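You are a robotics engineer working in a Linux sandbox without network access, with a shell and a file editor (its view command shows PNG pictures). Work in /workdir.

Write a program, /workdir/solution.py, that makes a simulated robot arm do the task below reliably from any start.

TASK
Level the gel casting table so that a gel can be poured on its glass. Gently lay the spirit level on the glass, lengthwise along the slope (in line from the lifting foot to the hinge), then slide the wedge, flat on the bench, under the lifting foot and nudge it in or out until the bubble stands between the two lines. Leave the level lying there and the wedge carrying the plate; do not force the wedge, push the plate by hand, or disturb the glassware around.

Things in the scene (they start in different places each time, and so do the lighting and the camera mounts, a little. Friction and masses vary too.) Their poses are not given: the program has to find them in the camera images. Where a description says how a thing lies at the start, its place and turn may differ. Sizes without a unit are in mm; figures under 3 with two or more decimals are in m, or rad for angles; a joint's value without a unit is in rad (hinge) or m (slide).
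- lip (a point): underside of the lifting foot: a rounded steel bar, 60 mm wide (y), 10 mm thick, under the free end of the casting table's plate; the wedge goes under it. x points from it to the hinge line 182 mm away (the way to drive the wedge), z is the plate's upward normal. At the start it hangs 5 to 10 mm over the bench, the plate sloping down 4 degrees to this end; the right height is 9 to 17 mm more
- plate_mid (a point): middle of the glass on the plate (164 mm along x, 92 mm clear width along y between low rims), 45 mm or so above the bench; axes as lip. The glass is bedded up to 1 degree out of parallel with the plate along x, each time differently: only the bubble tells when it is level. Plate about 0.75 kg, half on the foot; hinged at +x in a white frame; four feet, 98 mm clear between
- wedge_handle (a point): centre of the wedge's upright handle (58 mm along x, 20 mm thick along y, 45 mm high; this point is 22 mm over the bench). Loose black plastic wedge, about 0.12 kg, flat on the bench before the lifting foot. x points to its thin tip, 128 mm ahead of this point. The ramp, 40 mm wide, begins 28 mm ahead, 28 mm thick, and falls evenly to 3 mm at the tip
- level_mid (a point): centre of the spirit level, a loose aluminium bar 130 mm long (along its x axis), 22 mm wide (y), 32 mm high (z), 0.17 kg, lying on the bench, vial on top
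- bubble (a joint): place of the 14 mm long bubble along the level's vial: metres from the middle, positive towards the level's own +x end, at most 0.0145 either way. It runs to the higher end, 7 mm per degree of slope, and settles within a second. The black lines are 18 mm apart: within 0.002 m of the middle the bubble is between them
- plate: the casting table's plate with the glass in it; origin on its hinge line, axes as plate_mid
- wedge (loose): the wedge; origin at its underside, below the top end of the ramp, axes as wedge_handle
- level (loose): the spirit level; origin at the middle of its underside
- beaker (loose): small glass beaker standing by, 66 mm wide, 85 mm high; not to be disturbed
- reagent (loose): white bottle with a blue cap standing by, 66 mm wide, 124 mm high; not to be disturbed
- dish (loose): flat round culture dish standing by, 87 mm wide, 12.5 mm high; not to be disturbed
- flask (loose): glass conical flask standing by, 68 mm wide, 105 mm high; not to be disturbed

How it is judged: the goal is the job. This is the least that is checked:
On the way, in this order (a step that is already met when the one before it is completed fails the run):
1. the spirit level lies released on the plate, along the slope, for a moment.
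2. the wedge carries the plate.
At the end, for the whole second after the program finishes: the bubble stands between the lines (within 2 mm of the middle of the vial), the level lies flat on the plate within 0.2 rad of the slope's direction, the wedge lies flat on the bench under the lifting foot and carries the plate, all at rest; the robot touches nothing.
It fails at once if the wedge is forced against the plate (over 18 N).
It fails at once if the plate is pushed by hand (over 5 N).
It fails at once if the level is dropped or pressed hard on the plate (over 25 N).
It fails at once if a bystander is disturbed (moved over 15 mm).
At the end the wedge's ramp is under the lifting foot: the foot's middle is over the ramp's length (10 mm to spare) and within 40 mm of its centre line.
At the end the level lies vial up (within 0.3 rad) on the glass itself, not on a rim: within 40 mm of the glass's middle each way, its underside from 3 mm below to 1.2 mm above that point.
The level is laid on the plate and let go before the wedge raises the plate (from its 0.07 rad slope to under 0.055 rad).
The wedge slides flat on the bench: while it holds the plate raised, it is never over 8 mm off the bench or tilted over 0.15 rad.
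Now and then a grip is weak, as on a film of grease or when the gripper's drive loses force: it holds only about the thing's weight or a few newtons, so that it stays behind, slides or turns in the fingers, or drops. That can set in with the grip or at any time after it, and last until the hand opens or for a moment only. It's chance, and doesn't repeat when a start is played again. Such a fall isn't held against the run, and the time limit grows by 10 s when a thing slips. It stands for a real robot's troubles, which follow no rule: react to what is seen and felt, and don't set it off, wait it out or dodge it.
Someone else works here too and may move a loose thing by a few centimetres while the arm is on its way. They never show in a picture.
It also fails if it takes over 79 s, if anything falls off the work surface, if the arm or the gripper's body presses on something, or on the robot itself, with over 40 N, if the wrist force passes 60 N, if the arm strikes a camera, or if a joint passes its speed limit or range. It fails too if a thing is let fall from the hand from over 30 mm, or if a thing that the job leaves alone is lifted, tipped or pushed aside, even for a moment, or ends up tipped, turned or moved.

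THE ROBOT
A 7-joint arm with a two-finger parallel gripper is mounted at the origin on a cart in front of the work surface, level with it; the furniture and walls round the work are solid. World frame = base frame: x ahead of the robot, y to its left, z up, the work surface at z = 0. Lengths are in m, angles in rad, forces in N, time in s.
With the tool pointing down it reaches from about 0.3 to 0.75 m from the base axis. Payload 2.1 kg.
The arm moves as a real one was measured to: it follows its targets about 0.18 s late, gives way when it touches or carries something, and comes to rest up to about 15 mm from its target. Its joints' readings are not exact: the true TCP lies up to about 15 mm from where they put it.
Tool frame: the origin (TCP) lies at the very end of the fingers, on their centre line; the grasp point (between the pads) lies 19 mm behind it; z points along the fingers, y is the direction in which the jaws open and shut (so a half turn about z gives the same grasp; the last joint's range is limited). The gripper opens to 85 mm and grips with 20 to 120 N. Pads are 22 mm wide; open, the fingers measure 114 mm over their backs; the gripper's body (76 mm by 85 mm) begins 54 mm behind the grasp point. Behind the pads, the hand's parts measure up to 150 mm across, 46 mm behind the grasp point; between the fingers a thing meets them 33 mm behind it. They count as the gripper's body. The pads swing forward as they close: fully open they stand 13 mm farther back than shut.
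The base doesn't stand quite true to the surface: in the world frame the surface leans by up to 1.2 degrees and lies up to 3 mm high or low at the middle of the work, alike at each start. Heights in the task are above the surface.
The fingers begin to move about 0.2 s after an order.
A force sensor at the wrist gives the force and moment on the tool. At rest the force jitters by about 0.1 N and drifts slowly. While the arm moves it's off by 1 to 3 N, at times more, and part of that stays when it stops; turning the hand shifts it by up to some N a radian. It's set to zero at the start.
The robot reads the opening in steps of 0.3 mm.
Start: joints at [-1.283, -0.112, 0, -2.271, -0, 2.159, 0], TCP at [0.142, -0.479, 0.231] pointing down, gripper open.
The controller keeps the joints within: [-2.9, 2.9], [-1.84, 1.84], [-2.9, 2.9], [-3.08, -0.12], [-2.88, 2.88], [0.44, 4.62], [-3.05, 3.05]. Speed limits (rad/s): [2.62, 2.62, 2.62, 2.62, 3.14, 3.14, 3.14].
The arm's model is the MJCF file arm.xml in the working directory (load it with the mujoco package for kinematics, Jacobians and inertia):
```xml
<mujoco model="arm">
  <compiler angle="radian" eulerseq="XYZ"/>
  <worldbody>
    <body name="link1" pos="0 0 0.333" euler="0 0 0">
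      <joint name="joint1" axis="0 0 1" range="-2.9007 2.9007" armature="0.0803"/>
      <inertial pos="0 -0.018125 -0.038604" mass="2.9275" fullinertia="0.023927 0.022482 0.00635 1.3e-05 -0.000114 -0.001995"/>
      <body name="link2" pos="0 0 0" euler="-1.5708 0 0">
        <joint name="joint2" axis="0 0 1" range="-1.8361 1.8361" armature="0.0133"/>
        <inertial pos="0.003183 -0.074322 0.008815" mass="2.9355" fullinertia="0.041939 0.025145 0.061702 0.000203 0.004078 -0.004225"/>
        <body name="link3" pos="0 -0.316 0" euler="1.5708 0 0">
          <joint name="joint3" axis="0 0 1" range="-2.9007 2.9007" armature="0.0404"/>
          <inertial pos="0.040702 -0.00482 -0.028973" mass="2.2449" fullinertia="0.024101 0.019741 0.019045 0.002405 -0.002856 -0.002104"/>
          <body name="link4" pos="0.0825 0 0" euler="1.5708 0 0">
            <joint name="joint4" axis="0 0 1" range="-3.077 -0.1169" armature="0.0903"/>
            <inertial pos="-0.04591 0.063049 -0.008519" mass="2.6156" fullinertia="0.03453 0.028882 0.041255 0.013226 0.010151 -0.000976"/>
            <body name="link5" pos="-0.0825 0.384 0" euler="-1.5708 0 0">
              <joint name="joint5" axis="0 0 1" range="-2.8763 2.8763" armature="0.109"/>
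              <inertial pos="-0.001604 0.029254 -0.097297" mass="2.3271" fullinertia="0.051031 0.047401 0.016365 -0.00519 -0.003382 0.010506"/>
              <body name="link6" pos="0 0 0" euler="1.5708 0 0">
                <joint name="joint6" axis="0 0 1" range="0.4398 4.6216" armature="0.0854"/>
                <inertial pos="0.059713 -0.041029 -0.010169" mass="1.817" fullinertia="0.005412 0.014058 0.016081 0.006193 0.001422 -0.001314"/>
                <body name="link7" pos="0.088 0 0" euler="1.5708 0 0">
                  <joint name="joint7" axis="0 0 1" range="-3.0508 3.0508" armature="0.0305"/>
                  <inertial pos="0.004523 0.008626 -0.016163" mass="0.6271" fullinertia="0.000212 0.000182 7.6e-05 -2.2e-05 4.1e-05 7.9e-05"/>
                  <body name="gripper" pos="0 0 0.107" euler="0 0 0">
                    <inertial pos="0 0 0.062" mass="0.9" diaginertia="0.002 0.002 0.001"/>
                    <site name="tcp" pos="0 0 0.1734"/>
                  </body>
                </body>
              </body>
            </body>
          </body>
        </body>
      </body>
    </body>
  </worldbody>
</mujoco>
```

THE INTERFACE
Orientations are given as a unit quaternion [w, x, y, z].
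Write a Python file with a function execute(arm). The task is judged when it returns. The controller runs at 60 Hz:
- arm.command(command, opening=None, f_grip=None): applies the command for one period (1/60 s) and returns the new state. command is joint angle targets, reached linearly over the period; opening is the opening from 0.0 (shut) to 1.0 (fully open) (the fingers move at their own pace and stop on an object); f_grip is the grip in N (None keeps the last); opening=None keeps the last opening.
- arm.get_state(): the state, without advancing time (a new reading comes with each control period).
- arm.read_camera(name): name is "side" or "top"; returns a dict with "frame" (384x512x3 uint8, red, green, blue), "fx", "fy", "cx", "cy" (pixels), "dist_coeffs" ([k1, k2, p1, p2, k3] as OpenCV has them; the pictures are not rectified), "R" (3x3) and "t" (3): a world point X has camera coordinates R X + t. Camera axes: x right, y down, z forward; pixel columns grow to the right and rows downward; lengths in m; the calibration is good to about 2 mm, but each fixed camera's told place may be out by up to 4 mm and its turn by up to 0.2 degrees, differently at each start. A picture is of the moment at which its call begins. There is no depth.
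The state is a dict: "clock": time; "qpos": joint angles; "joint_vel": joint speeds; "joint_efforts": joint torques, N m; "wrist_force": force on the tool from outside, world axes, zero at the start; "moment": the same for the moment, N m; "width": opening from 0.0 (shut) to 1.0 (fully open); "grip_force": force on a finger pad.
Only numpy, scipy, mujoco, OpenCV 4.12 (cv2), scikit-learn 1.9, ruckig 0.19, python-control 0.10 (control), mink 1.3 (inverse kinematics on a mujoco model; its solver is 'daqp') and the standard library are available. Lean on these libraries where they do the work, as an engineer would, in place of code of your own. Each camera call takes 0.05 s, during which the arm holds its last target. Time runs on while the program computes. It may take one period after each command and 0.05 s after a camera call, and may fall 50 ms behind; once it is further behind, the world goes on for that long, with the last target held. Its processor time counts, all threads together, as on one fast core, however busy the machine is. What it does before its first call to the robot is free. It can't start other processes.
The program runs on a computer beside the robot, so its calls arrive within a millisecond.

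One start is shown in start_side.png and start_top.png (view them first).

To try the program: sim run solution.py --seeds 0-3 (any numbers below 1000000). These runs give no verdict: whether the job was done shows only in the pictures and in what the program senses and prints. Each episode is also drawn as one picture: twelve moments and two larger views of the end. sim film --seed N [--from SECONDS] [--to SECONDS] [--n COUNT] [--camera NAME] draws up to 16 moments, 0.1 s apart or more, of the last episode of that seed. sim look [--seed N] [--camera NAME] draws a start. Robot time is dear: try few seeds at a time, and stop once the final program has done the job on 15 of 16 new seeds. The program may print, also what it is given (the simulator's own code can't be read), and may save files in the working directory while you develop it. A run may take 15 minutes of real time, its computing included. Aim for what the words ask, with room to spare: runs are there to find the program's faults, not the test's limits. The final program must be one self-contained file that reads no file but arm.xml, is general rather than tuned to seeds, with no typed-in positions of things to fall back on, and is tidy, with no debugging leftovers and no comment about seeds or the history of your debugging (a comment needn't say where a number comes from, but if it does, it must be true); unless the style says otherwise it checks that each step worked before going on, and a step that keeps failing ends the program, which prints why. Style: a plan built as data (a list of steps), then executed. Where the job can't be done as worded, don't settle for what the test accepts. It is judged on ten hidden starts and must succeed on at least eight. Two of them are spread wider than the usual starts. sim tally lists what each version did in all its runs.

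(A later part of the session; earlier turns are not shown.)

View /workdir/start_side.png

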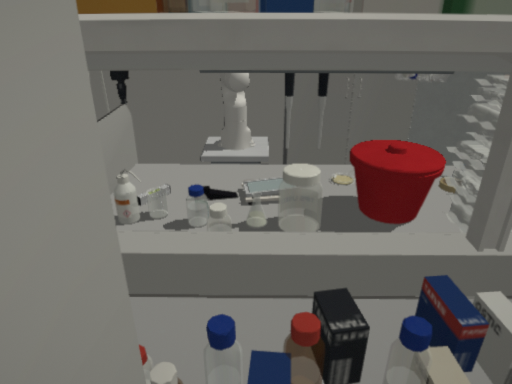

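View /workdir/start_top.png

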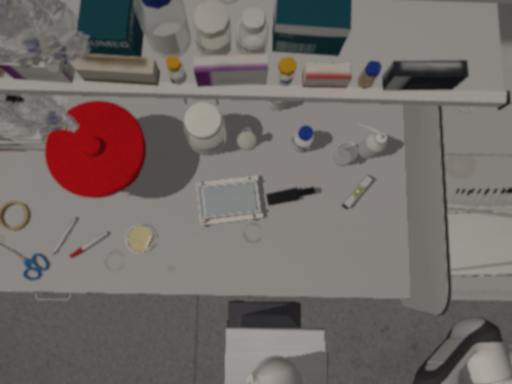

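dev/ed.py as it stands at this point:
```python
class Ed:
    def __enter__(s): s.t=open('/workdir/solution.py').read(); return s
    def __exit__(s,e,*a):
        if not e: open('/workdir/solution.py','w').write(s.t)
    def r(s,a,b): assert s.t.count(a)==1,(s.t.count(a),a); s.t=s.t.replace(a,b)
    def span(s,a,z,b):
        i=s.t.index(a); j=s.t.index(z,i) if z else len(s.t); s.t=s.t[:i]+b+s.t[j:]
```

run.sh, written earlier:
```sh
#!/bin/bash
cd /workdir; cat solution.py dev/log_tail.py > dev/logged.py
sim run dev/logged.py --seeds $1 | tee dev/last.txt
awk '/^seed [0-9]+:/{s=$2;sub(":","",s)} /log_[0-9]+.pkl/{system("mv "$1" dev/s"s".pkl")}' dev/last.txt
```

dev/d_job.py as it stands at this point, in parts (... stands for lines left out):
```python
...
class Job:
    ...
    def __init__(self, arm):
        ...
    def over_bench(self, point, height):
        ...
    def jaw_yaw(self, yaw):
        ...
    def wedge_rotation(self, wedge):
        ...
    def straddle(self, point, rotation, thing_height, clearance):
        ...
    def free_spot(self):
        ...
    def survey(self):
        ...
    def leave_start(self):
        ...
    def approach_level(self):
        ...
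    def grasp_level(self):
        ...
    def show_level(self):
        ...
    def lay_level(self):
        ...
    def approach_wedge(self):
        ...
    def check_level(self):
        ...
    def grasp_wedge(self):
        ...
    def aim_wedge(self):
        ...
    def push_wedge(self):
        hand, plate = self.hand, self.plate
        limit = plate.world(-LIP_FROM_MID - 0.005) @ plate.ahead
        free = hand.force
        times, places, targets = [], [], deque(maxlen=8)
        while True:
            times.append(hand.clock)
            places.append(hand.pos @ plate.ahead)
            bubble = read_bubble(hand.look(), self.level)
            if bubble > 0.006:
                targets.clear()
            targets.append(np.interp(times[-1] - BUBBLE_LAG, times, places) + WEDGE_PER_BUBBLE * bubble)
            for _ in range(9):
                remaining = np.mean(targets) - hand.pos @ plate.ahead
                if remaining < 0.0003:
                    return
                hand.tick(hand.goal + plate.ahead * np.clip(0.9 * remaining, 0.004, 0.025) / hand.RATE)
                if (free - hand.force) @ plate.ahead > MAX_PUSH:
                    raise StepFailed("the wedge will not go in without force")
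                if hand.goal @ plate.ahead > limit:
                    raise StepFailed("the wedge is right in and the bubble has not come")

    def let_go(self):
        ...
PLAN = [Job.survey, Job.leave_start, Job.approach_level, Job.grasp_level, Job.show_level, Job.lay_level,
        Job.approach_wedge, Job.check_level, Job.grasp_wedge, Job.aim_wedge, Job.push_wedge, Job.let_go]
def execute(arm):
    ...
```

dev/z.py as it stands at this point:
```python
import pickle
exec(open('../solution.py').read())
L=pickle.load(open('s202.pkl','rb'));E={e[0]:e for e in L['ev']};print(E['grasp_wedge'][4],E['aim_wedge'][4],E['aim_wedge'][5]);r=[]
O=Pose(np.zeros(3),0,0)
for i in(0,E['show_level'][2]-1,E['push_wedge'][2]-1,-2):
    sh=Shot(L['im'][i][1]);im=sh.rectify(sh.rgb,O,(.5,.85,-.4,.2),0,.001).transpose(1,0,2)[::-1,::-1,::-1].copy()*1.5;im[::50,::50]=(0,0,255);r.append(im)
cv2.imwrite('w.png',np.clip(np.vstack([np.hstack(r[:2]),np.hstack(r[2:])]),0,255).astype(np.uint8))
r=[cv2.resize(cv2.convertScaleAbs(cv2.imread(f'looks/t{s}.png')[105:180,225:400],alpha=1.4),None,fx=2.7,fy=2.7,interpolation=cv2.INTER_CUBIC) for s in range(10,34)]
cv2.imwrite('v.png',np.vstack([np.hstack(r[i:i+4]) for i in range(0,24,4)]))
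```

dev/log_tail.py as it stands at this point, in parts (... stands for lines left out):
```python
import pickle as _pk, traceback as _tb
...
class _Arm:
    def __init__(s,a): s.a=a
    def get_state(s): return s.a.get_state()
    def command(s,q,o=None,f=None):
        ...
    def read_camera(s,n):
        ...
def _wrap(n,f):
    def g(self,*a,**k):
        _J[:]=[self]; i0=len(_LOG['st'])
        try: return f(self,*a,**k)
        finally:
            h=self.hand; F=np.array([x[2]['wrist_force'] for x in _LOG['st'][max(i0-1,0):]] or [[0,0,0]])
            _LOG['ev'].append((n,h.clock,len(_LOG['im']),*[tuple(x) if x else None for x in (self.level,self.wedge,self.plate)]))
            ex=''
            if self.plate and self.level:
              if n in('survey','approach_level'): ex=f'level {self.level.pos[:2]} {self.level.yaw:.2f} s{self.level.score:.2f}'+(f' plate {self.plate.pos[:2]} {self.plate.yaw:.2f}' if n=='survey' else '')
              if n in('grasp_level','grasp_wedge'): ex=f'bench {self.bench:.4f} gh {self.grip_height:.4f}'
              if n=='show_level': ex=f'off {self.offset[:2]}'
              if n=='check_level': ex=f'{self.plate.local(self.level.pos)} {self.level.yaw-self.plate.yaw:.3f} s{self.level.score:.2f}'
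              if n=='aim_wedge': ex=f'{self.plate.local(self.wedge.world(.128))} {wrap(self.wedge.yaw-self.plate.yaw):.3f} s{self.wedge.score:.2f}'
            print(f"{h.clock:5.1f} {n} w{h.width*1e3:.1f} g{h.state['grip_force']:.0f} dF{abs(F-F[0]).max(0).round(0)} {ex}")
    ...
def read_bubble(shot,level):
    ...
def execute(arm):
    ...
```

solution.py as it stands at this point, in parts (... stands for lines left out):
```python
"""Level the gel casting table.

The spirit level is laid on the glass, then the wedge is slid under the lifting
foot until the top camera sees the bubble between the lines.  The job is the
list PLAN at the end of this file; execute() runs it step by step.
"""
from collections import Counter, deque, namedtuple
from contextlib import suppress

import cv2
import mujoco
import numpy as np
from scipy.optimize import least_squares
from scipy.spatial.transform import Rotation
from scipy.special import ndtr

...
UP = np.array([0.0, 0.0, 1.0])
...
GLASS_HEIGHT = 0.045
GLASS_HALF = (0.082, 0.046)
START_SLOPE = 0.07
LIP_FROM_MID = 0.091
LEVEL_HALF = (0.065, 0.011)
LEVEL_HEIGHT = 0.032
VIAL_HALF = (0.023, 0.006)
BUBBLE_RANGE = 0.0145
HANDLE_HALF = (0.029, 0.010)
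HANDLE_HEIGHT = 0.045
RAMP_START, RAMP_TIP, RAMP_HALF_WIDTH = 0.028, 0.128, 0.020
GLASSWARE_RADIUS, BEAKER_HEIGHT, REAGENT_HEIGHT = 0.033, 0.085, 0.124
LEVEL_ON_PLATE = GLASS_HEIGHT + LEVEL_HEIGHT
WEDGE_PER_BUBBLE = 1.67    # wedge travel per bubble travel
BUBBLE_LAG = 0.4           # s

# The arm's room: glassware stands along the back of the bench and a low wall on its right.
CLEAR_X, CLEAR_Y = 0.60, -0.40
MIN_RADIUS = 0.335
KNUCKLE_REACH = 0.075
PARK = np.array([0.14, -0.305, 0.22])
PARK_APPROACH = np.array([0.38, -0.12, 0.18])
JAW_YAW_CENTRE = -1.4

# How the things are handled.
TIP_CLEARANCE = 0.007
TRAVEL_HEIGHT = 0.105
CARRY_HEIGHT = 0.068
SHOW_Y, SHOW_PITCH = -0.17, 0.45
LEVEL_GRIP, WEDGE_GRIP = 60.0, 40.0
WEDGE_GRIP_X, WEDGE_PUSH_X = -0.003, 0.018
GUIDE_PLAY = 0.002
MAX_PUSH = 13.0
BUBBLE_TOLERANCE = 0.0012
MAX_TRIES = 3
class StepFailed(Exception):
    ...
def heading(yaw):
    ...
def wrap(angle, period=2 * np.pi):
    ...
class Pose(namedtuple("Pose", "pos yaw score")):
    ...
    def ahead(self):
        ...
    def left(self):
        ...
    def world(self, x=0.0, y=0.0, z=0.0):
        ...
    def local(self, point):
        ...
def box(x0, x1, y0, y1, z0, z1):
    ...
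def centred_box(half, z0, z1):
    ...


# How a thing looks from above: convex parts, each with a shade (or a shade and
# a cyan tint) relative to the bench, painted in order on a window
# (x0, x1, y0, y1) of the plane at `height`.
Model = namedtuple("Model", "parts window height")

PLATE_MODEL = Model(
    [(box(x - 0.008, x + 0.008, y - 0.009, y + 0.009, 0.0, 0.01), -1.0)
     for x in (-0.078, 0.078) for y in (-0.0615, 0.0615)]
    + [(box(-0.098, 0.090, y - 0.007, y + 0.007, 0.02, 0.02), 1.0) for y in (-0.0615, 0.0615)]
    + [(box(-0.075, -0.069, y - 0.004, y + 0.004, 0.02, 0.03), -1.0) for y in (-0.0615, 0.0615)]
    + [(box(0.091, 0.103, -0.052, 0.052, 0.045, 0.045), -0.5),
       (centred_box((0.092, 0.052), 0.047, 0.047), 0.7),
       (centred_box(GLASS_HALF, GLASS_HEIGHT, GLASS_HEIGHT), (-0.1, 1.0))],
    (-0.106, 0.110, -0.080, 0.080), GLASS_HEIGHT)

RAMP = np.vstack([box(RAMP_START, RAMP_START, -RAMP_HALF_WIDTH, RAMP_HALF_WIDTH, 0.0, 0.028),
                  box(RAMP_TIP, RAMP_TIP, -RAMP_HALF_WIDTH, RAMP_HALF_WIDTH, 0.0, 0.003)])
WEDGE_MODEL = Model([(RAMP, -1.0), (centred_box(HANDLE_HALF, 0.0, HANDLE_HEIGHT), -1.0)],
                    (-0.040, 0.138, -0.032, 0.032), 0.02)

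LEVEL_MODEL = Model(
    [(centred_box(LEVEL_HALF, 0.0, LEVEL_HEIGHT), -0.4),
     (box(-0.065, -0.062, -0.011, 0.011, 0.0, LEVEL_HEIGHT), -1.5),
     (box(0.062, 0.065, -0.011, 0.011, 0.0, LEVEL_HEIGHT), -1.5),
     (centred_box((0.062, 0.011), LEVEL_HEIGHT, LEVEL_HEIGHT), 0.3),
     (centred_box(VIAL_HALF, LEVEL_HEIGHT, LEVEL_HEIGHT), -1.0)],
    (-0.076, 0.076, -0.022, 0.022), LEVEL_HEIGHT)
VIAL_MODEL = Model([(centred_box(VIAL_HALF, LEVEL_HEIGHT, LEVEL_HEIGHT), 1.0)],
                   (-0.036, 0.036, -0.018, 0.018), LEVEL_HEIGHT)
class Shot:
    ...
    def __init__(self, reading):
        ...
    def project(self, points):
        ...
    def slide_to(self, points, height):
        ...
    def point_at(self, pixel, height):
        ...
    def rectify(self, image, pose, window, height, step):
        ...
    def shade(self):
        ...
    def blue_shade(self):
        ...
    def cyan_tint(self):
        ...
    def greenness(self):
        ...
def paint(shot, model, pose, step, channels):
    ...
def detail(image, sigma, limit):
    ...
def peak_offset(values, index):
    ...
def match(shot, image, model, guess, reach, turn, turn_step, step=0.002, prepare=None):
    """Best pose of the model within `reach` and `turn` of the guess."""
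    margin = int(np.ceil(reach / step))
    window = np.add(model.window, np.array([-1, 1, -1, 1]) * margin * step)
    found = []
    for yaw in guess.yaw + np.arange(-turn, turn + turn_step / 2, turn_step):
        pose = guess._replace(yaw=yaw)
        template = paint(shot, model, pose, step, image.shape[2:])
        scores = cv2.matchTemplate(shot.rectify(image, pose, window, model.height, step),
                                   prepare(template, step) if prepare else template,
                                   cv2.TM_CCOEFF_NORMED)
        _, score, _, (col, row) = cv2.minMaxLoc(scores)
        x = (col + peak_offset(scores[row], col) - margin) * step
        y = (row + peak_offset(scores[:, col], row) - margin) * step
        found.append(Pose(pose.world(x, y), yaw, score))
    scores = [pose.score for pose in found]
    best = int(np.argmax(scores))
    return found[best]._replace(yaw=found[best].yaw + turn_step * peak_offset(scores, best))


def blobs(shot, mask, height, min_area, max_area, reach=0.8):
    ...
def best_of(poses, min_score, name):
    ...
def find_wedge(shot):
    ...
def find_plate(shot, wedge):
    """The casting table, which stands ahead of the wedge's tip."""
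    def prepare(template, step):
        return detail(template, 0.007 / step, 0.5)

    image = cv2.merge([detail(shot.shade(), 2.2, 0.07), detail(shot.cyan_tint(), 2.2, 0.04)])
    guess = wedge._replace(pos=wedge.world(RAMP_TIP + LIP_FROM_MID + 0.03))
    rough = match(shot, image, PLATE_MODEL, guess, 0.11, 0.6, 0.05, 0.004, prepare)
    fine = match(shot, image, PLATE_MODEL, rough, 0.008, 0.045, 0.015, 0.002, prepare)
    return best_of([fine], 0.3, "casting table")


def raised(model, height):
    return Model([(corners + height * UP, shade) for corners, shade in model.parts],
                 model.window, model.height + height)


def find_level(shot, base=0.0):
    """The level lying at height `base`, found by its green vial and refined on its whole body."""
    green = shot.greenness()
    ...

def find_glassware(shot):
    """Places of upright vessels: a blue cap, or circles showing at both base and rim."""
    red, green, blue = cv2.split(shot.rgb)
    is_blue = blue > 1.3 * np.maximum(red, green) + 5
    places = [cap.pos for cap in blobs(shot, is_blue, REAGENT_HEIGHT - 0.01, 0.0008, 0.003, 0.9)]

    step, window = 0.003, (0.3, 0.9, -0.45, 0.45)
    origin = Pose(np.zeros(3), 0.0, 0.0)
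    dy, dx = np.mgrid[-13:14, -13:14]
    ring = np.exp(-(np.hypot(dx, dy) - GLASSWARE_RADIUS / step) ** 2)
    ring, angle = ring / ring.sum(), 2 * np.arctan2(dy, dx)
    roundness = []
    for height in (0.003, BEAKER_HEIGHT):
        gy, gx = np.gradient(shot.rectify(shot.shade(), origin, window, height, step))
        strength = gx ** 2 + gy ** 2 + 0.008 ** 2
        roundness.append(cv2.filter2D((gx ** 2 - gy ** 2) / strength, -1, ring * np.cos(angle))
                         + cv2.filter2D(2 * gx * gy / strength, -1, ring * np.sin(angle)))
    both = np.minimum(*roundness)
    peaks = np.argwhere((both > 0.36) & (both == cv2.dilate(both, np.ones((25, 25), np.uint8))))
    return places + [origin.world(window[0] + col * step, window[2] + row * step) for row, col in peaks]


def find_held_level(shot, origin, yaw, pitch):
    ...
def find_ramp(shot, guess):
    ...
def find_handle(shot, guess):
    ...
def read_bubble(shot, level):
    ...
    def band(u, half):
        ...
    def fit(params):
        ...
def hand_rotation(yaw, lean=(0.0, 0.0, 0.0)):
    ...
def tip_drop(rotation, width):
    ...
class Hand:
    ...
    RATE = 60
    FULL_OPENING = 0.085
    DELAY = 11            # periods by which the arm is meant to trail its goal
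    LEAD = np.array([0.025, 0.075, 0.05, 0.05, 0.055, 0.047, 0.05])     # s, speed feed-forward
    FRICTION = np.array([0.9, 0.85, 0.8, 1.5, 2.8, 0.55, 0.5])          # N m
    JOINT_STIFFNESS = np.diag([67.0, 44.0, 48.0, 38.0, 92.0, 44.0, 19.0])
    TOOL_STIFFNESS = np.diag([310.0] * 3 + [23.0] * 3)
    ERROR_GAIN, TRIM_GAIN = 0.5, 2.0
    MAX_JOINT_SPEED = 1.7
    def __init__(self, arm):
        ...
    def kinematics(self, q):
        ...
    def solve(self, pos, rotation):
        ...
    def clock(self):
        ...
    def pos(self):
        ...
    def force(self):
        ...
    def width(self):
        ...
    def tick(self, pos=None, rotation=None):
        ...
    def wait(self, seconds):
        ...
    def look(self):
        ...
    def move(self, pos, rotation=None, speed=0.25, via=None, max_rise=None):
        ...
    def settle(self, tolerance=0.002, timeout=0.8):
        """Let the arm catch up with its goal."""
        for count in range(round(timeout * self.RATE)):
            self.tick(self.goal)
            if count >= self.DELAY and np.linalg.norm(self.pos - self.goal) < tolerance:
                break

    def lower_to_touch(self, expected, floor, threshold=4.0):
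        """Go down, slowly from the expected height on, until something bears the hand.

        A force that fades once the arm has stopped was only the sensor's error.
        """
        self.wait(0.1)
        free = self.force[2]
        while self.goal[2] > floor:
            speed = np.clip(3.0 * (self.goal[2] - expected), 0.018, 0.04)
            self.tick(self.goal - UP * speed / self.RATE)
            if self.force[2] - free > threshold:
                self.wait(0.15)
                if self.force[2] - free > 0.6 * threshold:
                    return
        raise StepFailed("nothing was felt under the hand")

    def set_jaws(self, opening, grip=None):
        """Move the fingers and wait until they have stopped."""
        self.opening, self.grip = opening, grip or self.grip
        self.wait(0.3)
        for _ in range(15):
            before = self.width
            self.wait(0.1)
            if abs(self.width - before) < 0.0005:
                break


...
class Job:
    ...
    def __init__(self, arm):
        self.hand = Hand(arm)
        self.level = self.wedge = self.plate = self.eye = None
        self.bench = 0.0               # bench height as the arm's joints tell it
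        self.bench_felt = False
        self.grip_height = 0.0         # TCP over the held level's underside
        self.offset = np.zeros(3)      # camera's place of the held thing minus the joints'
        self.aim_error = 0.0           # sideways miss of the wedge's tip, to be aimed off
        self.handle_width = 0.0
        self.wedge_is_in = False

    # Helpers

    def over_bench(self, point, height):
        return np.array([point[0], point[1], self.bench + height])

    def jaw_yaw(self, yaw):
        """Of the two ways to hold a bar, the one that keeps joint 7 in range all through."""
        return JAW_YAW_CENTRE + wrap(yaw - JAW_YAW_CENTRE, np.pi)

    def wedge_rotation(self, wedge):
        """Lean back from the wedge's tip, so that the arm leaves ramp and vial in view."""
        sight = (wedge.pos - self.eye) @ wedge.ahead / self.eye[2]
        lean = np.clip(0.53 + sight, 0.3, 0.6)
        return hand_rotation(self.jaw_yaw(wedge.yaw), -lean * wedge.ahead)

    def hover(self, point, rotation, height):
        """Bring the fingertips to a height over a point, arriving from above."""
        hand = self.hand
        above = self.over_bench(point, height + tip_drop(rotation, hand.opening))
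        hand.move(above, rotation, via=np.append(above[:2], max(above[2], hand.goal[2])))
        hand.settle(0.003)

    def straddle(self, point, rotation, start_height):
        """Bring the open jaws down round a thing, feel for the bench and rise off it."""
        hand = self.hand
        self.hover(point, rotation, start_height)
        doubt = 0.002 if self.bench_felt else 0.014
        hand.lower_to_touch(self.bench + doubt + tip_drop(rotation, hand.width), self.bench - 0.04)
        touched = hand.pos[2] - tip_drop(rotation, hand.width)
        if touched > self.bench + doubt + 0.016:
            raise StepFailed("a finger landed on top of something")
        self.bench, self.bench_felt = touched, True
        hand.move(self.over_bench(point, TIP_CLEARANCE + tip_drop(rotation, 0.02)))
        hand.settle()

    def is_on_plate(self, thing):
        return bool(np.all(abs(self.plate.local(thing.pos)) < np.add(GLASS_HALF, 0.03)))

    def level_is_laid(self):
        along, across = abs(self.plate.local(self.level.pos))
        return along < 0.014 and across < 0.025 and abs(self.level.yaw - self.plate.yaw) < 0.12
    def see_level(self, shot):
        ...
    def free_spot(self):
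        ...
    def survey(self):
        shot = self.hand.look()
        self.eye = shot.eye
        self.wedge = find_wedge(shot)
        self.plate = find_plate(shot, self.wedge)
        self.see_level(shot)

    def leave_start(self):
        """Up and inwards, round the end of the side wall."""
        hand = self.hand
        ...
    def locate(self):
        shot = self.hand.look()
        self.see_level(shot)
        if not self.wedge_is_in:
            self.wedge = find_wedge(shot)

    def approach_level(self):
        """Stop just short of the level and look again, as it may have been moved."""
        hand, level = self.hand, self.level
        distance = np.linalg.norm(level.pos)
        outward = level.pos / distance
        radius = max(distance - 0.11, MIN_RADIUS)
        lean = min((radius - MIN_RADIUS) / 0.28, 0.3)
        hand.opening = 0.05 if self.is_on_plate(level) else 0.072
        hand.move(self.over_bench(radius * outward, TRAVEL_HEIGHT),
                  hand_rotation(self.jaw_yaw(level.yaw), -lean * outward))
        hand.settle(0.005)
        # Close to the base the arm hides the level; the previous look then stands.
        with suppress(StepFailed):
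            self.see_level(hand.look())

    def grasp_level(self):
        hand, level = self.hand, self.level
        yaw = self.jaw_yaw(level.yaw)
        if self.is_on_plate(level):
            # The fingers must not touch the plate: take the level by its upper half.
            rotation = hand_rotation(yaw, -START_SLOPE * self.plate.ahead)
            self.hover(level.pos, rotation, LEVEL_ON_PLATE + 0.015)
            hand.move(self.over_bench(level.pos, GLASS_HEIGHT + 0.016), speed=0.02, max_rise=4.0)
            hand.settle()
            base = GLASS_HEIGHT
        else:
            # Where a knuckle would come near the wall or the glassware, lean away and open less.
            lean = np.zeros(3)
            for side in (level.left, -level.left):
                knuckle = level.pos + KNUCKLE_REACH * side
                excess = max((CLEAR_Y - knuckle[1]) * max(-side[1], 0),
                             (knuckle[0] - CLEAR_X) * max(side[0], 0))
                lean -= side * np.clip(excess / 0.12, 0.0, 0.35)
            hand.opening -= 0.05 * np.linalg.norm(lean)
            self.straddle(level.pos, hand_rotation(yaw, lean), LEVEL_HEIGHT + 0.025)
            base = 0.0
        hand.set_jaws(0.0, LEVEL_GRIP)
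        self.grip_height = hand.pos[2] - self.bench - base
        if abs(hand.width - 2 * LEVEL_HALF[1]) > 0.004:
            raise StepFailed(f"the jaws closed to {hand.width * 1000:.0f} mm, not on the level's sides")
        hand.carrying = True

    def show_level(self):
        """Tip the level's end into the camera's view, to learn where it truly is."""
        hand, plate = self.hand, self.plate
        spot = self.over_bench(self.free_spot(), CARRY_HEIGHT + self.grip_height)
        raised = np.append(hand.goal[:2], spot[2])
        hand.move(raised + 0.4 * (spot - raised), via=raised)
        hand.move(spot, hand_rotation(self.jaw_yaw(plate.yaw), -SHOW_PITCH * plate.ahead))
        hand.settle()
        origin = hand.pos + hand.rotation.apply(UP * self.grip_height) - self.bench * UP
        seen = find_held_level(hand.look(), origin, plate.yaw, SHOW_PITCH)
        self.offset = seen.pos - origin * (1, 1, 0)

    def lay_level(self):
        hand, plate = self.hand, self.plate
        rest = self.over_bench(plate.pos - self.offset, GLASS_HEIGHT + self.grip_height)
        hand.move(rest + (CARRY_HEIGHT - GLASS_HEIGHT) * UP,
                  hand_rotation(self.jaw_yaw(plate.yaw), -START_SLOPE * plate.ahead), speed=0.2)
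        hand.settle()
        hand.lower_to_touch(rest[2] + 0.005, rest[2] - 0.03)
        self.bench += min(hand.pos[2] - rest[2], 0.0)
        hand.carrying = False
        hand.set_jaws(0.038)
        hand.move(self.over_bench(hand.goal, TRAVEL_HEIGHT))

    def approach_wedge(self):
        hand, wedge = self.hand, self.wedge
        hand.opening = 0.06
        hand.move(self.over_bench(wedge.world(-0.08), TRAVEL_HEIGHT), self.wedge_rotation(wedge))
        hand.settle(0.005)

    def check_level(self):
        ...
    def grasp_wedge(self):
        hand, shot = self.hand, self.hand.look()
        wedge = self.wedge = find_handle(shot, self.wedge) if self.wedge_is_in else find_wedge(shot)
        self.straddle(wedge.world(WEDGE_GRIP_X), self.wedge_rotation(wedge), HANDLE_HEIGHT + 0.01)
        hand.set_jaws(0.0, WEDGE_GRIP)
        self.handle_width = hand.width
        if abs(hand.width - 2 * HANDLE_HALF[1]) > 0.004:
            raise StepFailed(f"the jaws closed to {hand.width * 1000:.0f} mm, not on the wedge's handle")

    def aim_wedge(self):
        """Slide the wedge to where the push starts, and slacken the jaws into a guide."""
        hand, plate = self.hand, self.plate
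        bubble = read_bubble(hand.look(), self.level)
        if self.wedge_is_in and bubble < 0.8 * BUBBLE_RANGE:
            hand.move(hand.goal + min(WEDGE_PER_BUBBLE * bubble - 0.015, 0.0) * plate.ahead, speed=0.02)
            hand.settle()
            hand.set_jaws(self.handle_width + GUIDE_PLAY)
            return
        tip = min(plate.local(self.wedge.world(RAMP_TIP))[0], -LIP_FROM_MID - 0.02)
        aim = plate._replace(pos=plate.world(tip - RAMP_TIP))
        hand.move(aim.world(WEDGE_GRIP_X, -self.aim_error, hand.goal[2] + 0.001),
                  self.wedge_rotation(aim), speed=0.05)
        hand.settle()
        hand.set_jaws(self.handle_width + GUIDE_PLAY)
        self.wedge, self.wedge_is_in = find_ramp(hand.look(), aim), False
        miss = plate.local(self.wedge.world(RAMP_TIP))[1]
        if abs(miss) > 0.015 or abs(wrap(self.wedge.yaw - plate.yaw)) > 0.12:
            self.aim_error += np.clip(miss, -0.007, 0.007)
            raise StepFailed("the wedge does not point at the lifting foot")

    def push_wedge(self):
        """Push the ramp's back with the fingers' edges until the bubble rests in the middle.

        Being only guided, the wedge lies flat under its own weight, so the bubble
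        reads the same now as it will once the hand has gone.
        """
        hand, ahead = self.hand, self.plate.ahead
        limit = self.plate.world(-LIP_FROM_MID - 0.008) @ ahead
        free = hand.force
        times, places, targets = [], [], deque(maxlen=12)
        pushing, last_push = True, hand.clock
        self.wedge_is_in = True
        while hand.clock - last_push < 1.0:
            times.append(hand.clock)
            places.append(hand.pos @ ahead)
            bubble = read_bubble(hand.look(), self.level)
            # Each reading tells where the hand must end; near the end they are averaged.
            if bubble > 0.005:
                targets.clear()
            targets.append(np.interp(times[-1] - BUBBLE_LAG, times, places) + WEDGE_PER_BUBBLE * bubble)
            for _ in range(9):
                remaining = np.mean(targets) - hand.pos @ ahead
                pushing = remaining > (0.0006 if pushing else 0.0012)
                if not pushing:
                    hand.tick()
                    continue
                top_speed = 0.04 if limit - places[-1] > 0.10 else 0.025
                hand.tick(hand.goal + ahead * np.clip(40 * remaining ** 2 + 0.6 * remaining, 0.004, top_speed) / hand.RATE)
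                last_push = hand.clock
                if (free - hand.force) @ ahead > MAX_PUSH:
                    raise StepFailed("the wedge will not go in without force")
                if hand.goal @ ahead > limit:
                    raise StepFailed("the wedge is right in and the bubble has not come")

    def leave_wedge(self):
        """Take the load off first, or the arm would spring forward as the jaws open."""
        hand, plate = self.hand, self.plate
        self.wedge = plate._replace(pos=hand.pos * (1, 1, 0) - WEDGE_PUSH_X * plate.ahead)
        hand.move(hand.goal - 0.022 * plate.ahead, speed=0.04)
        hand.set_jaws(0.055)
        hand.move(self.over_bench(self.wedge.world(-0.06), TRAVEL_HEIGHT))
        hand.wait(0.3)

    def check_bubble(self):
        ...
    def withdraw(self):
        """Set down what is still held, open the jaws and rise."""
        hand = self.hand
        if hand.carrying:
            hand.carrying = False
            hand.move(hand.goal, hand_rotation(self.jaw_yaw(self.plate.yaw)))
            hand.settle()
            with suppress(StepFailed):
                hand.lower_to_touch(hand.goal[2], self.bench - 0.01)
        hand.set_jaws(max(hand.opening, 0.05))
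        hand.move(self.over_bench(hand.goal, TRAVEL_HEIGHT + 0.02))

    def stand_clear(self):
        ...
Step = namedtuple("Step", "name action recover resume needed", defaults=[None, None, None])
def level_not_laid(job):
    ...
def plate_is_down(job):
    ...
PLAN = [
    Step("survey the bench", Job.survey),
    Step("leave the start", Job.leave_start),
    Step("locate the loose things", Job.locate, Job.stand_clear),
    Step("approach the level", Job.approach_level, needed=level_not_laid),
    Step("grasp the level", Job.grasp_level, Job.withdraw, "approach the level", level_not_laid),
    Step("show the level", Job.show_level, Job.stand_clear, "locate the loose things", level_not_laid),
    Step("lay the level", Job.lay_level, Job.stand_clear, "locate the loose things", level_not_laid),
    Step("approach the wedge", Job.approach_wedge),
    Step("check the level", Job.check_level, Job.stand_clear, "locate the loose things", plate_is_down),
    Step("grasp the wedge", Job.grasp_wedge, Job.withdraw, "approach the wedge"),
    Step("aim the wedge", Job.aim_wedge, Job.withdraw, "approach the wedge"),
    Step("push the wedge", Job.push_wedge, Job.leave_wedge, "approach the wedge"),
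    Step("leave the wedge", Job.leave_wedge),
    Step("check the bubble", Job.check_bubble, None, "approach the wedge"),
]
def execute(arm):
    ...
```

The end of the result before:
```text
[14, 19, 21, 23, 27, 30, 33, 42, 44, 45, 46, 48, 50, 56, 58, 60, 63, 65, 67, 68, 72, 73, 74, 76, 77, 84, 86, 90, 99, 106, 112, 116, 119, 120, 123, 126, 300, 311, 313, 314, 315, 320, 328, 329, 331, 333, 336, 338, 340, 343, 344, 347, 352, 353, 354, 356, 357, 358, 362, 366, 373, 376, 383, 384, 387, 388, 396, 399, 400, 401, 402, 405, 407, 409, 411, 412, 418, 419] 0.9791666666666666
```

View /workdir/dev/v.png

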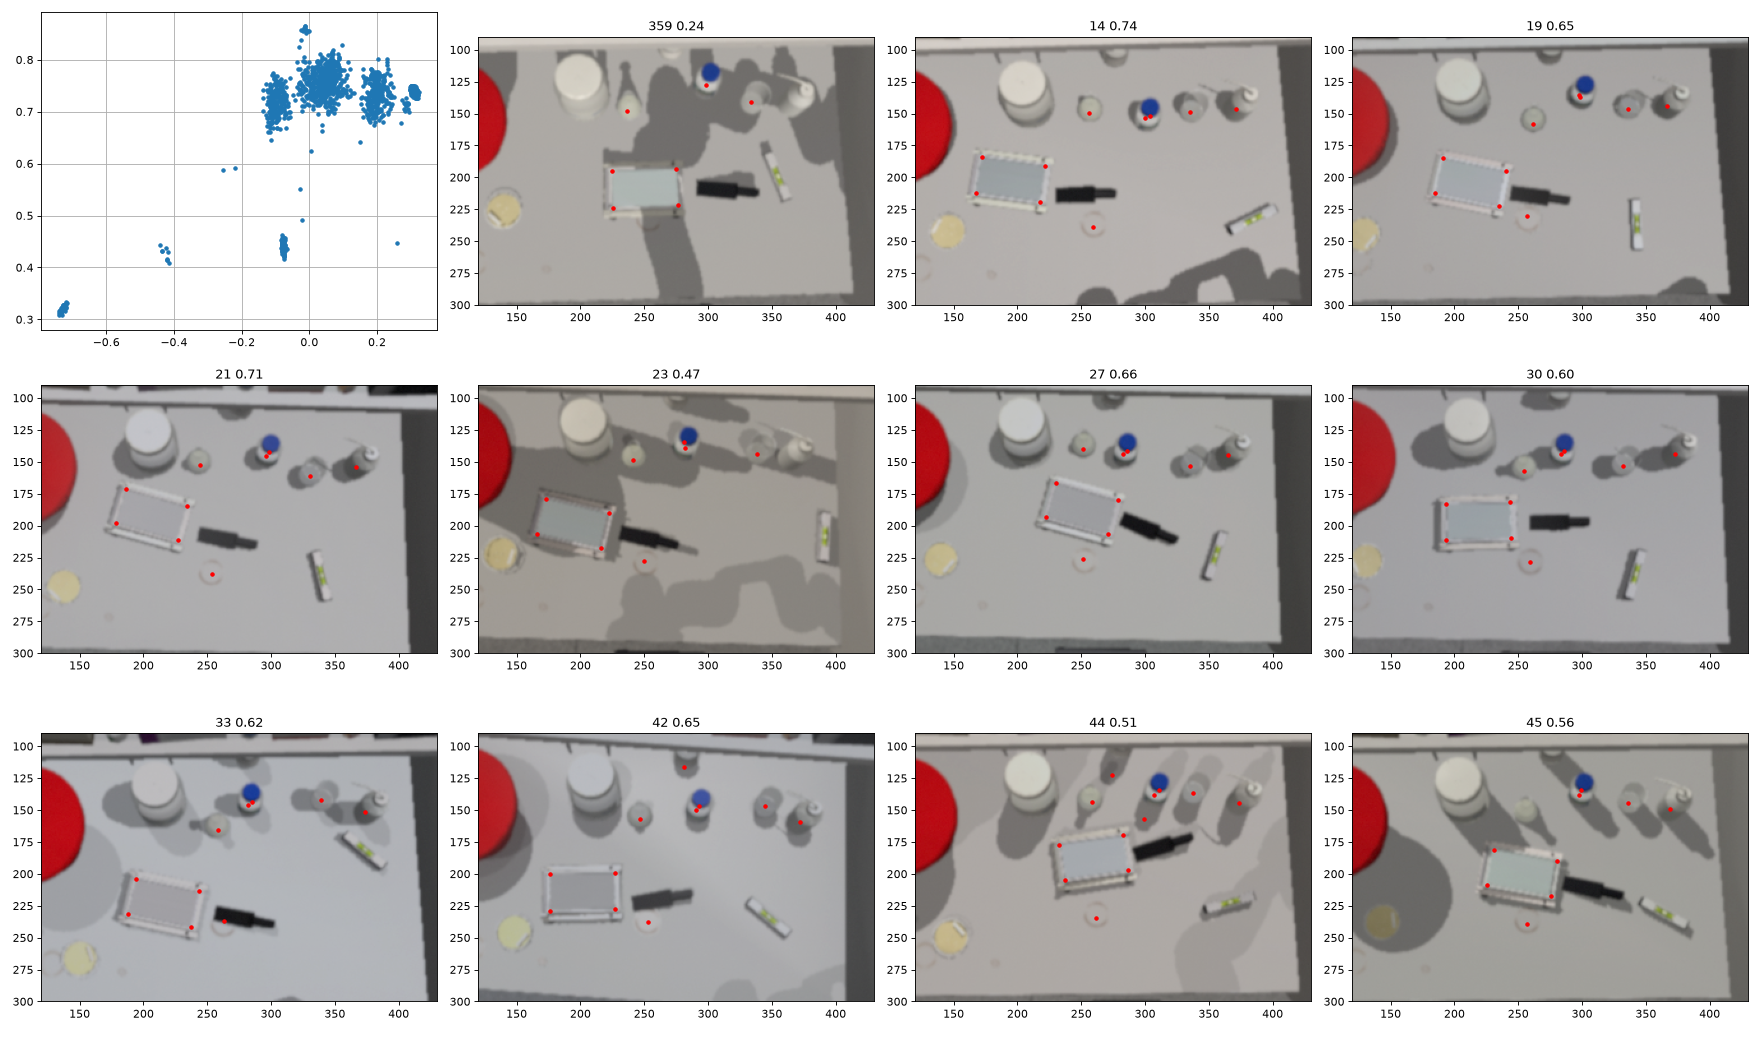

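```bash
cd /workdir/dev; python3 - <<'E'
from ed import Ed
with Ed() as e:
    e.r("    step, window = 0.003, (0.3, 0.9, -0.45, 0.45)\n","    # Only on the far half of the bench does parallax tell a vessel from a ring stain.\n    step, window = 0.003, (0.55, 0.9, -0.45, 0.45)\n")
    e.span("PLATE_MODEL = Model(","RAMP = np.vstack",'''FRAME_PARTS = (
    [(box(x - 0.008, x + 0.008, y - 0.009, y + 0.009, 0.0, 0.01), -1.0)
     for x in (-0.078, 0.078) for y in (-0.0615, 0.0615)]
    + [(box(-0.098, 0.090, y - 0.007, y + 0.007, 0.02, 0.02), 1.0) for y in (-0.0615, 0.0615)]
    + [(box(-0.075, -0.069, y - 0.004, y + 0.004, 0.02, 0.03), -1.0) for y in (-0.0615, 0.0615)]
    + [(box(0.091, 0.103, -0.052, 0.052, 0.045, 0.045), -0.5),
       (centred_box((0.092, 0.052), 0.047, 0.047), 0.7)])
GLASS = centred_box(GLASS_HALF, GLASS_HEIGHT, GLASS_HEIGHT)
# The glass is darker or brighter than its rims, depending on the light.
PLATE_MODELS = [Model(FRAME_PARTS + [(GLASS, (shade, 1.0))], (-0.106, 0.110, -0.08, 0.08), GLASS_HEIGHT)
                for shade in (-0.1, 1.2)]

''')
    e.span("    rough = match(shot, image, PLATE_MODEL","\n\ndef raised",'''    found = []
    for model in PLATE_MODELS:
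        rough = match(shot, image, model, guess, 0.11, 0.6, 0.05, 0.004, prepare)
        found.append(match(shot, image, model, rough, 0.008, 0.045, 0.015, 0.002, prepare))
    return best_of(found, 0.2, "casting table")
''')
    # touch
    e.span("    def lower_to_touch","    def set_jaws",'''    def lower_to_touch(self, expected, floor, threshold):
        """Go down, slowly from the expected height on; True if something bore the hand.

        A force that fades once the arm has stopped was only the sensor's error.
        """
        self.wait(0.15)
        free = self.force[2]
        while self.pos[2] > floor and self.goal[2] > floor - 0.02:
            speed = np.clip(3.0 * (self.goal[2] - expected), 0.018, 0.04)
            self.tick(self.goal - UP * speed / self.RATE)
            if self.force[2] - free > threshold:
                self.wait(0.15)
                if self.force[2] - free > 0.65 * threshold:
                    return True
        return False

''')
    e.span("    def over_bench","    def jaw_yaw",'''    def over_bench(self, point, height):
        return np.append(point[:2], self.bench + BENCH_SLOPE * point[1] + height)

    def hand_height(self):
        pos = self.hand.pos
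        return pos[2] - self.over_bench(pos, 0.0)[2]

''')
    e.span("    def straddle","    def is_on_plate",'''    def straddle(self, point, rotation, start_height, clearance):
        """Bring the open jaws down round a thing, feel for the bench and rise off it."""
        hand = self.hand
        self.hover(point, rotation, start_height)
        doubt = 0.003 if self.bench_felt else 0.012
        contact = self.over_bench(point, tip_drop(rotation, hand.width))[2]
        if not hand.lower_to_touch(contact + doubt, contact - 0.04, 4.0):
            raise StepFailed("the bench was not felt")
        if hand.pos[2] > contact + doubt + 0.014:
            raise StepFailed("a finger landed on top of something")
        self.bench, self.bench_felt = self.bench + hand.pos[2] - contact, True
        hand.move(self.over_bench(point, max(clearance, 0.007 + tip_drop(rotation, 0.02))))
        hand.settle()

    def lean_from_neighbours(self, level):
        """Lean for the hand that keeps its knuckles off the wall, the glassware and the wedge."""
        neighbours = [(place, GLASSWARE_RADIUS) for place in self.glassware]
        neighbours += [(self.wedge.world(x), -0.015) for x in (-HANDLE_HALF[0], HANDLE_HALF[0])]
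        lean = np.zeros(3)
        for side in (level.left, -level.left):
            knuckle = level.pos + KNUCKLE_REACH * side
            overlaps = [0.0, (WALL_Y + 0.03 - knuckle[1]) * max(-side[1], 0.0),
                        (knuckle[0] - BACK_ROW_X) * max(side[0], 0.0)]
            for place, radius in neighbours:
                across = (place - level.pos) @ side
                if across > 0.03 and abs(level.local(place)[0]) < radius + 0.045:
                    overlaps.append(KNUCKLE_REACH + radius + 0.025 - across)
            lean -= side * min(max(overlaps) / 0.12, 0.35)
        return lean

    def choose_track(self):
        """Line for the wedge: the plate's own, or as near to it as the glassware leaves room."""
        best = np.inf, None
        for shift, skew in product(np.linspace(-0.015, 0.015, 7), np.linspace(-0.2, 0.2, 9)):
            track = Pose(self.plate.world(-LIP_FROM_MID, shift), self.plate.yaw + skew, 0.0)
            cost = 4 * shift ** 2 + 0.04 * skew ** 2
            for x, y in map(track.local, self.glassware):
                distance = np.hypot(x - np.clip(x, -0.20, -0.04), y)
                cost += max(GLASSWARE_RADIUS + KNUCKLE_REACH + 0.008 - distance, 0.0)
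            if cost < best[0]:
                best = cost, track
        return best[1]

    def behind_wedge(self, distance):
        """Where the hand waits while the camera looks at the wedge and the plate."""
        point = self.wedge.world(-distance)
        point[0] = min(point[0], BACK_ROW_X - 0.03)
        return self.over_bench(point, TRAVEL_HEIGHT)

''')
    e.span("            # Where a knuckle would","            base = 0.0",'''            lean = self.lean_from_neighbours(level)
            hand.opening -= 0.05 * np.linalg.norm(lean)
            self.straddle(level.pos, hand_rotation(yaw, lean), LEVEL_HEIGHT + 0.02, 0.0125)
''')
    e.r("self.grip_height = hand.pos[2] - self.bench - base","self.grip_height = self.hand_height() - base")
    e.r("origin = hand.pos + hand.rotation.apply(UP * self.grip_height) - self.bench * UP","origin = np.append(hand.pos[:2], self.hand_height()) + hand.rotation.apply(UP * self.grip_height)")
    e.span("        hand.lower_to_touch(rest[2] + 0.005","        hand.carrying = False\n        hand.set_jaws(0.038)",'''        # A level sliding in the fingers may not be felt: they stop short of the glass in any case.
        hand.lower_to_touch(rest[2] + 0.005, rest[2] - self.grip_height + 0.005, 2.5)
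''')
    e.r('''            with suppress(StepFailed):
                hand.lower_to_touch(hand.goal[2], self.bench - 0.01)''','''            hand.lower_to_touch(hand.goal[2], self.over_bench(hand.goal, 0.0)[2], 2.5)''')
    e.r("self.over_bench(wedge.world(-0.08), TRAVEL_HEIGHT)","self.behind_wedge(0.08)")
    e.r("self.over_bench(self.wedge.world(-0.06), TRAVEL_HEIGHT)","self.behind_wedge(0.06)")
    e.r("hand.opening = 0.06\n","hand.opening = 0.052\n")
    e.r("HANDLE_HEIGHT + 0.01)","HANDLE_HEIGHT + 0.012, 0.01)")
    e.span("    def aim_wedge","    def push_wedge",'''    def aim_wedge(self):
        """Slide the wedge to where the push starts, and slacken the jaws into a guide."""
        hand, track = self.hand, self.track
        bubble = read_bubble(hand.look(), self.level)
        if self.wedge_is_in and bubble < 0.8 * BUBBLE_RANGE:
            hand.move(hand.goal + min(WEDGE_PER_BUBBLE * bubble - 0.018, 0.0) * track.ahead, speed=0.02)
            hand.settle()
            hand.set_jaws(self.handle_width + GUIDE_PLAY)
            return
        aim = track._replace(pos=track.world(-0.025 - RAMP_TIP))
        goal = self.over_bench(aim.world(WEDGE_GRIP_X, -self.aim_error), self.hand_height() + 0.001)
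        hand.move(goal, self.wedge_rotation(aim), speed=0.05)
        hand.settle()
        hand.set_jaws(self.handle_width + GUIDE_PLAY)
        self.wedge, self.wedge_is_in = find_ramp(hand.look(), aim), False
        miss = track.local(self.wedge.world(RAMP_TIP))[1]
        if abs(miss) > 0.012 or abs(wrap(self.wedge.yaw - track.yaw)) > 0.15:
            self.aim_error += np.clip(miss, -0.007, 0.007)
            raise StepFailed("the wedge does not point at the lifting foot")

''')
    e.r("hand, ahead = self.hand, self.plate.ahead\n        limit = self.plate.world(-LIP_FROM_MID - 0.008) @ ahead","hand, ahead = self.hand, self.track.ahead\n        along_bench = ahead + BENCH_SLOPE * ahead[1] * UP\n        limit = self.track.world(-0.008) @ ahead")
    e.r("deque(maxlen=12)","deque(maxlen=18)");e.r("if bubble > 0.005:","if bubble > 0.006:")
    e.span("                top_speed =","                last_push = hand.clock\n                if","                speed = np.clip(40 * remaining ** 2 + 0.6 * remaining, 0.004, 0.028)\n                hand.tick(hand.goal + along_bench * speed / hand.RATE)\n")
    e.r('''        hand, plate = self.hand, self.plate
        self.wedge = plate._replace(pos=hand.pos * (1, 1, 0) - WEDGE_PUSH_X * plate.ahead)
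        hand.move(hand.goal - 0.022 * plate.ahead, speed=0.04)
        hand.set_jaws(0.055)
        hand.move(self.behind_wedge(0.06))''','''        hand, track = self.hand, self.track
        self.wedge = track._replace(pos=hand.pos * (1, 1, 0) - WEDGE_PUSH_X * track.ahead)
        hand.move(hand.goal - 0.022 * track.ahead, speed=0.04)
        hand.set_jaws(0.045)
        hand.move(self.behind_wedge(0.06), via=self.over_bench(hand.goal, TRAVEL_HEIGHT))''')
    e.r("        self.see_level(shot)\n\n    def leave_start","        self.see_level(shot)\n        self.glassware = find_glassware(shot)\n        self.track = self.choose_track()\n\n    def leave_start")
    e.r("self.level = self.wedge = self.plate = self.eye = None\n","self.level = self.wedge = self.plate = self.eye = None\n        self.glassware = []\n        self.track = None              # the wedge's line, with its origin at the lifting foot\n")
    e.r("# bench height as the arm's joints tell it","# bench height at y = 0, as the arm's joints tell it")
    e.r("from contextlib import suppress\n","from contextlib import suppress\nfrom itertools import product\n")
    e.r("CLEAR_X, CLEAR_Y = 0.60, -0.40\n","BACK_ROW_X, WALL_Y = 0.63, -0.43\nBENCH_SLOPE = -0.016       # the base's lean against the bench along y, measured by touch\n")
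    e.r("CARRY_HEIGHT = 0.068","CARRY_HEIGHT = 0.070")
E
sed -i "s/f'bench {self.bench:.4f} gh {self.grip_height:.4f}'/f'bench {self.bench:.4f} gh {self.grip_height:.4f} tilt {np.arccos(-h.rotation.as_matrix()[2,2]):.2f}'/; s/{self.plate.yaw:.2f}' if/{self.plate.yaw:.2f} s{self.plate.score:.2f} track {self.plate.local(self.track.pos)[1]:.3f} {self.track.yaw-self.plate.yaw:.2f}' if/" log_tail.py
cat > t4.py <<'E'
import pickle
exec(open('../solution.py').read())
np.set_printoptions(precision=3,suppress=True)
CAM=pickle.load(open('cams.pkl','rb'));D=[];PM=PLATE_MODELS[:]
for s,c in CAM.items():
    sh=Shot(c);w=find_wedge(sh);PLATE_MODELS[:]=PM;p=find_plate(sh,w);PLATE_MODELS[:]=PM[:1];q=find_plate(sh,w);D.append([p.score,*p.local(w.world(.128))])
    if np.linalg.norm(p.pos-q.pos)>.002 or abs(p.yaw-q.yaw)>.02: print(s,p.local(q.pos),round(p.yaw-q.yaw,3),round(p.score,2),round(q.score,2))
print(np.percentile(D,[0,1,50,99,100],axis=0))
E
OMP_NUM_THREADS=1 python3 t4.py; ./run.sh 202,394,401,333,323; sim tally | tail -2
```

```text
11 [-0.002 -0.001] -0.008 0.62 0.54
44 [-0.001 -0.002] 0.004 0.56 0.51
52 [-0.002 -0.001] 0.002 0.67 0.53
301 [-0.001 -0.002] 0.004 0.56 0.54
335 [-0.001 -0.002] 0.0 0.46 0.44
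[[ 0.324 -0.144 -0.037]
 [ 0.396 -0.139 -0.034]
 [ 0.618 -0.12  -0.001]
 [ 0.787 -0.1    0.036]
 [ 0.835 -0.098  0.039]]
seed 202: ran (36.08 s, 0.21 s of it while the program computed)
  peaks (forces smoothed over 0.04 s; joint_speed as a share of its limit): {'wrist_N': 8.06, 'joint_speed': 0.51}
  printed:
    /workdir/dev/logged.py:920: RuntimeWarning: invalid value encountered in arccos
      if n in('grasp_level','grasp_wedge'): ex=f'bench {self.bench:.4f} gh {self.grip_height:.4f} tilt {np.arccos(-h.rotation.as_matrix()[2,2]):.2f}'
      0.0 survey w85.1 g0 dF[0 0 0] level [ 0.5138 -0.2559] 1.37 s0.87 plate [0.6279 0.0939] 1.67 s0.72 track 0.010 -0.15
      1.9 leave_start w85.1 g0 dF[3. 3. 3.] 
      1.9 locate w85.1 g0 dF[0. 0. 0.] 
      3.4 approach_level w71.9 g0 dF[3. 3. 4.] level [ 0.5138 -0.2559] 1.37 s0.87
      8.4 grasp_level w20.1 g64 dF[ 5.  3. 11.] bench 0.0076 gh 0.0143 tilt nan
     10.5 show_level w20.1 g64 dF[2. 2. 4.] off [0.003 0.001]
     14.9 lay_level w37.9 g0 dF[3. 3. 3.] 
     16.4 approach_wedge w52.1 g0 dF[4. 5. 3.] 
     16.4 check_level w52.1 g0 dF[0. 0. 0.] [-0.0036  0.0052] -0.000 s0.85
     21.7 grasp_wedge w19.6 g40 dF[ 4.  3. 12.] bench 0.0062 gh 0.0143 tilt 0.33
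     22.9 aim_wedge w21.7 g0 dF[2. 2. 2.] [-0.1212  0.0155] -0.171 s0.92
     32.4 push_wedge w21.7 g3 dF[1. 6. 1.] 
     34.6 leave_wedge w45.1 g0 dF[2. 8. 3.] 
    The table is level: the bubble reads -0.4 mm from the middle.
     34.6 check_bubble w45.1 g0 dF[0. 0. 0.] 
    log_76772.pkl
seed 394: ran (39.28 s, 0.15 s of it while the program computed)
  peaks (forces smoothed over 0.04 s; joint_speed as a share of its limit): {'wrist_N': 30.26, 'joint_speed': 0.48}; upsets: ['level was moved 27 mm at 2.5 s']
  printed:
    /workdir/dev/logged.py:920: RuntimeWarning: invalid value encountered in arccos
      if n in('grasp_level','grasp_wedge'): ex=f'bench {self.bench:.4f} gh {self.grip_height:.4f} tilt {np.arccos(-h.rotation.as_matrix()[2,2]):.2f}'
      0.0 survey w85.1 g0 dF[0 0 0] level [ 0.4019 -0.2961] 1.95 s0.84 plate [0.6227 0.0257] 1.67 s0.55 track 0.015 -0.20
      1.9 leave_start w85.1 g0 dF[2. 2. 3.] 
      1.9 locate w85.1 g0 dF[0. 0. 0.] 
      3.1 approach_level w71.9 g0 dF[2. 3. 4.] level [ 0.4255 -0.3088] 1.95 s0.84
      8.3 grasp_level w20.1 g63 dF[ 3.  3. 13.] bench 0.0072 gh 0.0144 tilt nan
     10.6 show_level w20.1 g63 dF[3. 2. 4.] off [-0.0012  0.0007]
     15.4 lay_level w37.9 g0 dF[3. 5. 7.] 
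     17.6 approach_wedge w52.1 g0 dF[10. 44.  9.] 
     17.6 check_level w52.1 g0 dF[0. 0. 0.] [-0.0026  0.0038] -0.020 s0.78
     23.4 grasp_wedge w19.6 g39 dF[ 7. 31. 10.] bench 0.0063 gh 0.0144 tilt 0.31
     25.0 aim_wedge w21.7 g0 dF[1. 1. 2.] [-0.1204  0.0217] -0.231 s0.93
     35.6 push_wedge w21.7 g2 dF[1. 6. 1.] 
     37.8 leave_wedge w45.1 g0 dF[2. 7. 3.] 
    The table is level: the bubble reads -0.1 mm from the middle.
     37.8 check_bubble w45.1 g0 dF[0. 0. 0.] 
    log_64479.pkl
seed 401: ran (38.47 s, 0.13 s of it while the program computed)
  peaks (forces smoothed over 0.04 s; joint_speed as a share of its limit): {'wrist_N': 6.71, 'joint_speed': 0.53}; upsets: ['level was moved 19 mm at 3.0 s']
  printed:
    /workdir/dev/logged.py:920: RuntimeWarning: invalid value encountered in arccos
      if n in('grasp_level','grasp_wedge'): ex=f'bench {self.bench:.4f} gh {self.grip_height:.4f} tilt {np.arccos(-h.rotation.as_matrix()[2,2]):.2f}'
      0.0 survey w85.1 g0 dF[0 0 0] level [ 0.5156 -0.1903] 2.74 s0.81 plate [0.6208 0.057 ] 1.75 s0.72 track 0.015 -0.20
      1.9 leave_start w85.1 g0 dF[3. 2. 3.] 
      1.9 locate w85.1 g0 dF[0. 0. 0.] 
      3.4 approach_level w71.9 g0 dF[4. 3. 3.] level [ 0.5267 -0.2061] 2.74 s0.81
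      8.5 grasp_level w20.1 g63 dF[ 5.  3. 13.] bench 0.0083 gh 0.0144 tilt nan
     11.0 show_level w20.1 g63 dF[3. 4. 6.] off [-0.0001  0.0011]
     15.3 lay_level w37.9 g0 dF[2. 4. 4.] 
     16.8 approach_wedge w52.1 g0 dF[3. 4. 5.] 
     16.8 check_level w52.1 g0 dF[0. 0. 0.] [-0.0023  0.0048] -0.017 s0.84
     22.1 grasp_wedge w19.6 g39 dF[ 3.  2. 13.] bench 0.0069 gh 0.0144 tilt 0.30
     23.9 aim_wedge w21.7 g0 dF[2. 2. 3.] [-0.1185  0.019 ] -0.226 s0.98
     34.8 push_wedge w21.7 g3 dF[1. 6. 1.] 
     37.0 leave_wedge w45.1 g0 dF[3. 8. 5.] 
    The table is level: the bubble reads +0.1 mm from the middle.
     37.0 check_bubble w45.1 g0 dF[0. 0. 0.] 
    log_72899.pkl
seed 333: ran (36.96 s, 0.19 s of it while the program computed)
  peaks (forces smoothed over 0.04 s; joint_speed as a share of its limit): {'wrist_N': 6.27, 'joint_speed': 0.54}
  printed:
    /workdir/dev/logged.py:920: RuntimeWarning: invalid value encountered in arccos
      if n in('grasp_level','grasp_wedge'): ex=f'bench {self.bench:.4f} gh {self.grip_height:.4f} tilt {np.arccos(-h.rotation.as_matrix()[2,2]):.2f}'
      0.0 survey w85.1 g0 dF[0 0 0] level [ 0.6011 -0.2177] 3.09 s0.80 plate [0.5686 0.0919] 1.81 s0.72 track -0.000 -0.10
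      1.9 leave_start w85.1 g0 dF[3. 2. 3.] 
      1.9 locate w85.1 g0 dF[0. 0. 0.] 
      3.7 approach_level w71.9 g0 dF[3. 3. 4.] level [ 0.6009 -0.2178] 3.09 s0.78
      8.1 grasp_level w20.1 g63 dF[ 3.  2. 13.] bench 0.0092 gh 0.0140 tilt nan
     11.0 show_level w20.1 g63 dF[3. 2. 3.] off [-0.0008 -0.0011]
     15.5 lay_level w37.9 g0 dF[2. 4. 5.] 
     16.9 approach_wedge w52.1 g0 dF[2. 4. 4.] 
     16.9 check_level w52.1 g0 dF[0. 0. 0.] [-0.0025  0.007 ] -0.040 s0.83
     22.3 grasp_wedge w19.6 g39 dF[ 3.  3. 12.] bench 0.0070 gh 0.0140 tilt 0.30
     24.2 aim_wedge w21.7 g0 dF[1. 2. 2.] [-0.1203  0.009 ] -0.066 s0.98
     33.3 push_wedge w21.7 g3 dF[2. 7. 1.] 
     35.5 leave_wedge w45.1 g0 dF[2. 9. 3.] 
    The table is level: the bubble reads -0.7 mm from the middle.
     35.5 check_bubble w45.1 g0 dF[0. 0. 0.] 
    log_100224.pkl
seed 323: ran (39.32 s, 0.17 s of it while the program computed)
  peaks (forces smoothed over 0.04 s; joint_speed as a share of its limit): {'wrist_N': 6.8, 'joint_speed': 0.55}
  printed:
      0.0 survey w85.1 g0 dF[0 0 0] level [ 0.631  -0.2434] 2.63 s0.77 plate [0.5071 0.1651] 1.76 s0.63 track 0.000 0.00
      1.9 leave_start w85.1 g0 dF[4. 2. 2.] 
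      1.9 locate w85.1 g0 dF[0. 0. 0.] 
      3.8 approach_level w71.9 g0 dF[3. 4. 4.] level [ 0.631  -0.2435] 2.64 s0.77
      8.6 grasp_level w23.5 g56 dF[ 4.  4. 12.] bench 0.0079 gh 0.0132 tilt 0.35
     11.3 show_level w23.5 g54 dF[3. 2. 7.] off [0.0029 0.0012]
     16.0 lay_level w37.9 g0 dF[2. 3. 9.] 
     17.4 approach_wedge w52.1 g0 dF[3. 4. 4.] 
     17.4 check_level w52.1 g0 dF[0. 0. 0.] [-0.0043  0.0107] -0.008 s0.86
     23.1 grasp_wedge w19.6 g39 dF[ 3.  3. 15.] bench 0.0058 gh 0.0132 tilt 0.39
     24.0 aim_wedge w21.7 g0 dF[2. 1. 2.] [-0.1179 -0.001 ] 0.007 s0.96
     35.7 push_wedge w21.7 g2 dF[2. 6. 1.] 
     37.9 leave_wedge w45.1 g0 dF[3. 6. 3.] 
    The table is level: the bubble reads -0.5 mm from the middle.
     37.9 check_bubble w45.1 g0 dF[0. 0. 0.] 
    log_82041.pkl
seed 202 drawn, picture: /workdir/pics/film_25_202.png
seed 323 drawn, picture: /workdir/pics/film_25_323.png
seed 333 drawn, picture: /workdir/pics/film_25_333.png
seed 394 drawn, picture: /workdir/pics/film_25_394.png
seed 401 drawn, picture: /workdir/pics/film_25_401.png
5 run
version 6, dev/logged.py: 5 runs, on seeds 202,323,333,394,401; peak wrist force 30 N, highest fall 1 mm, largest shift of a thing to be left alone 4 mm
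The program as it stands hasn't run.
```

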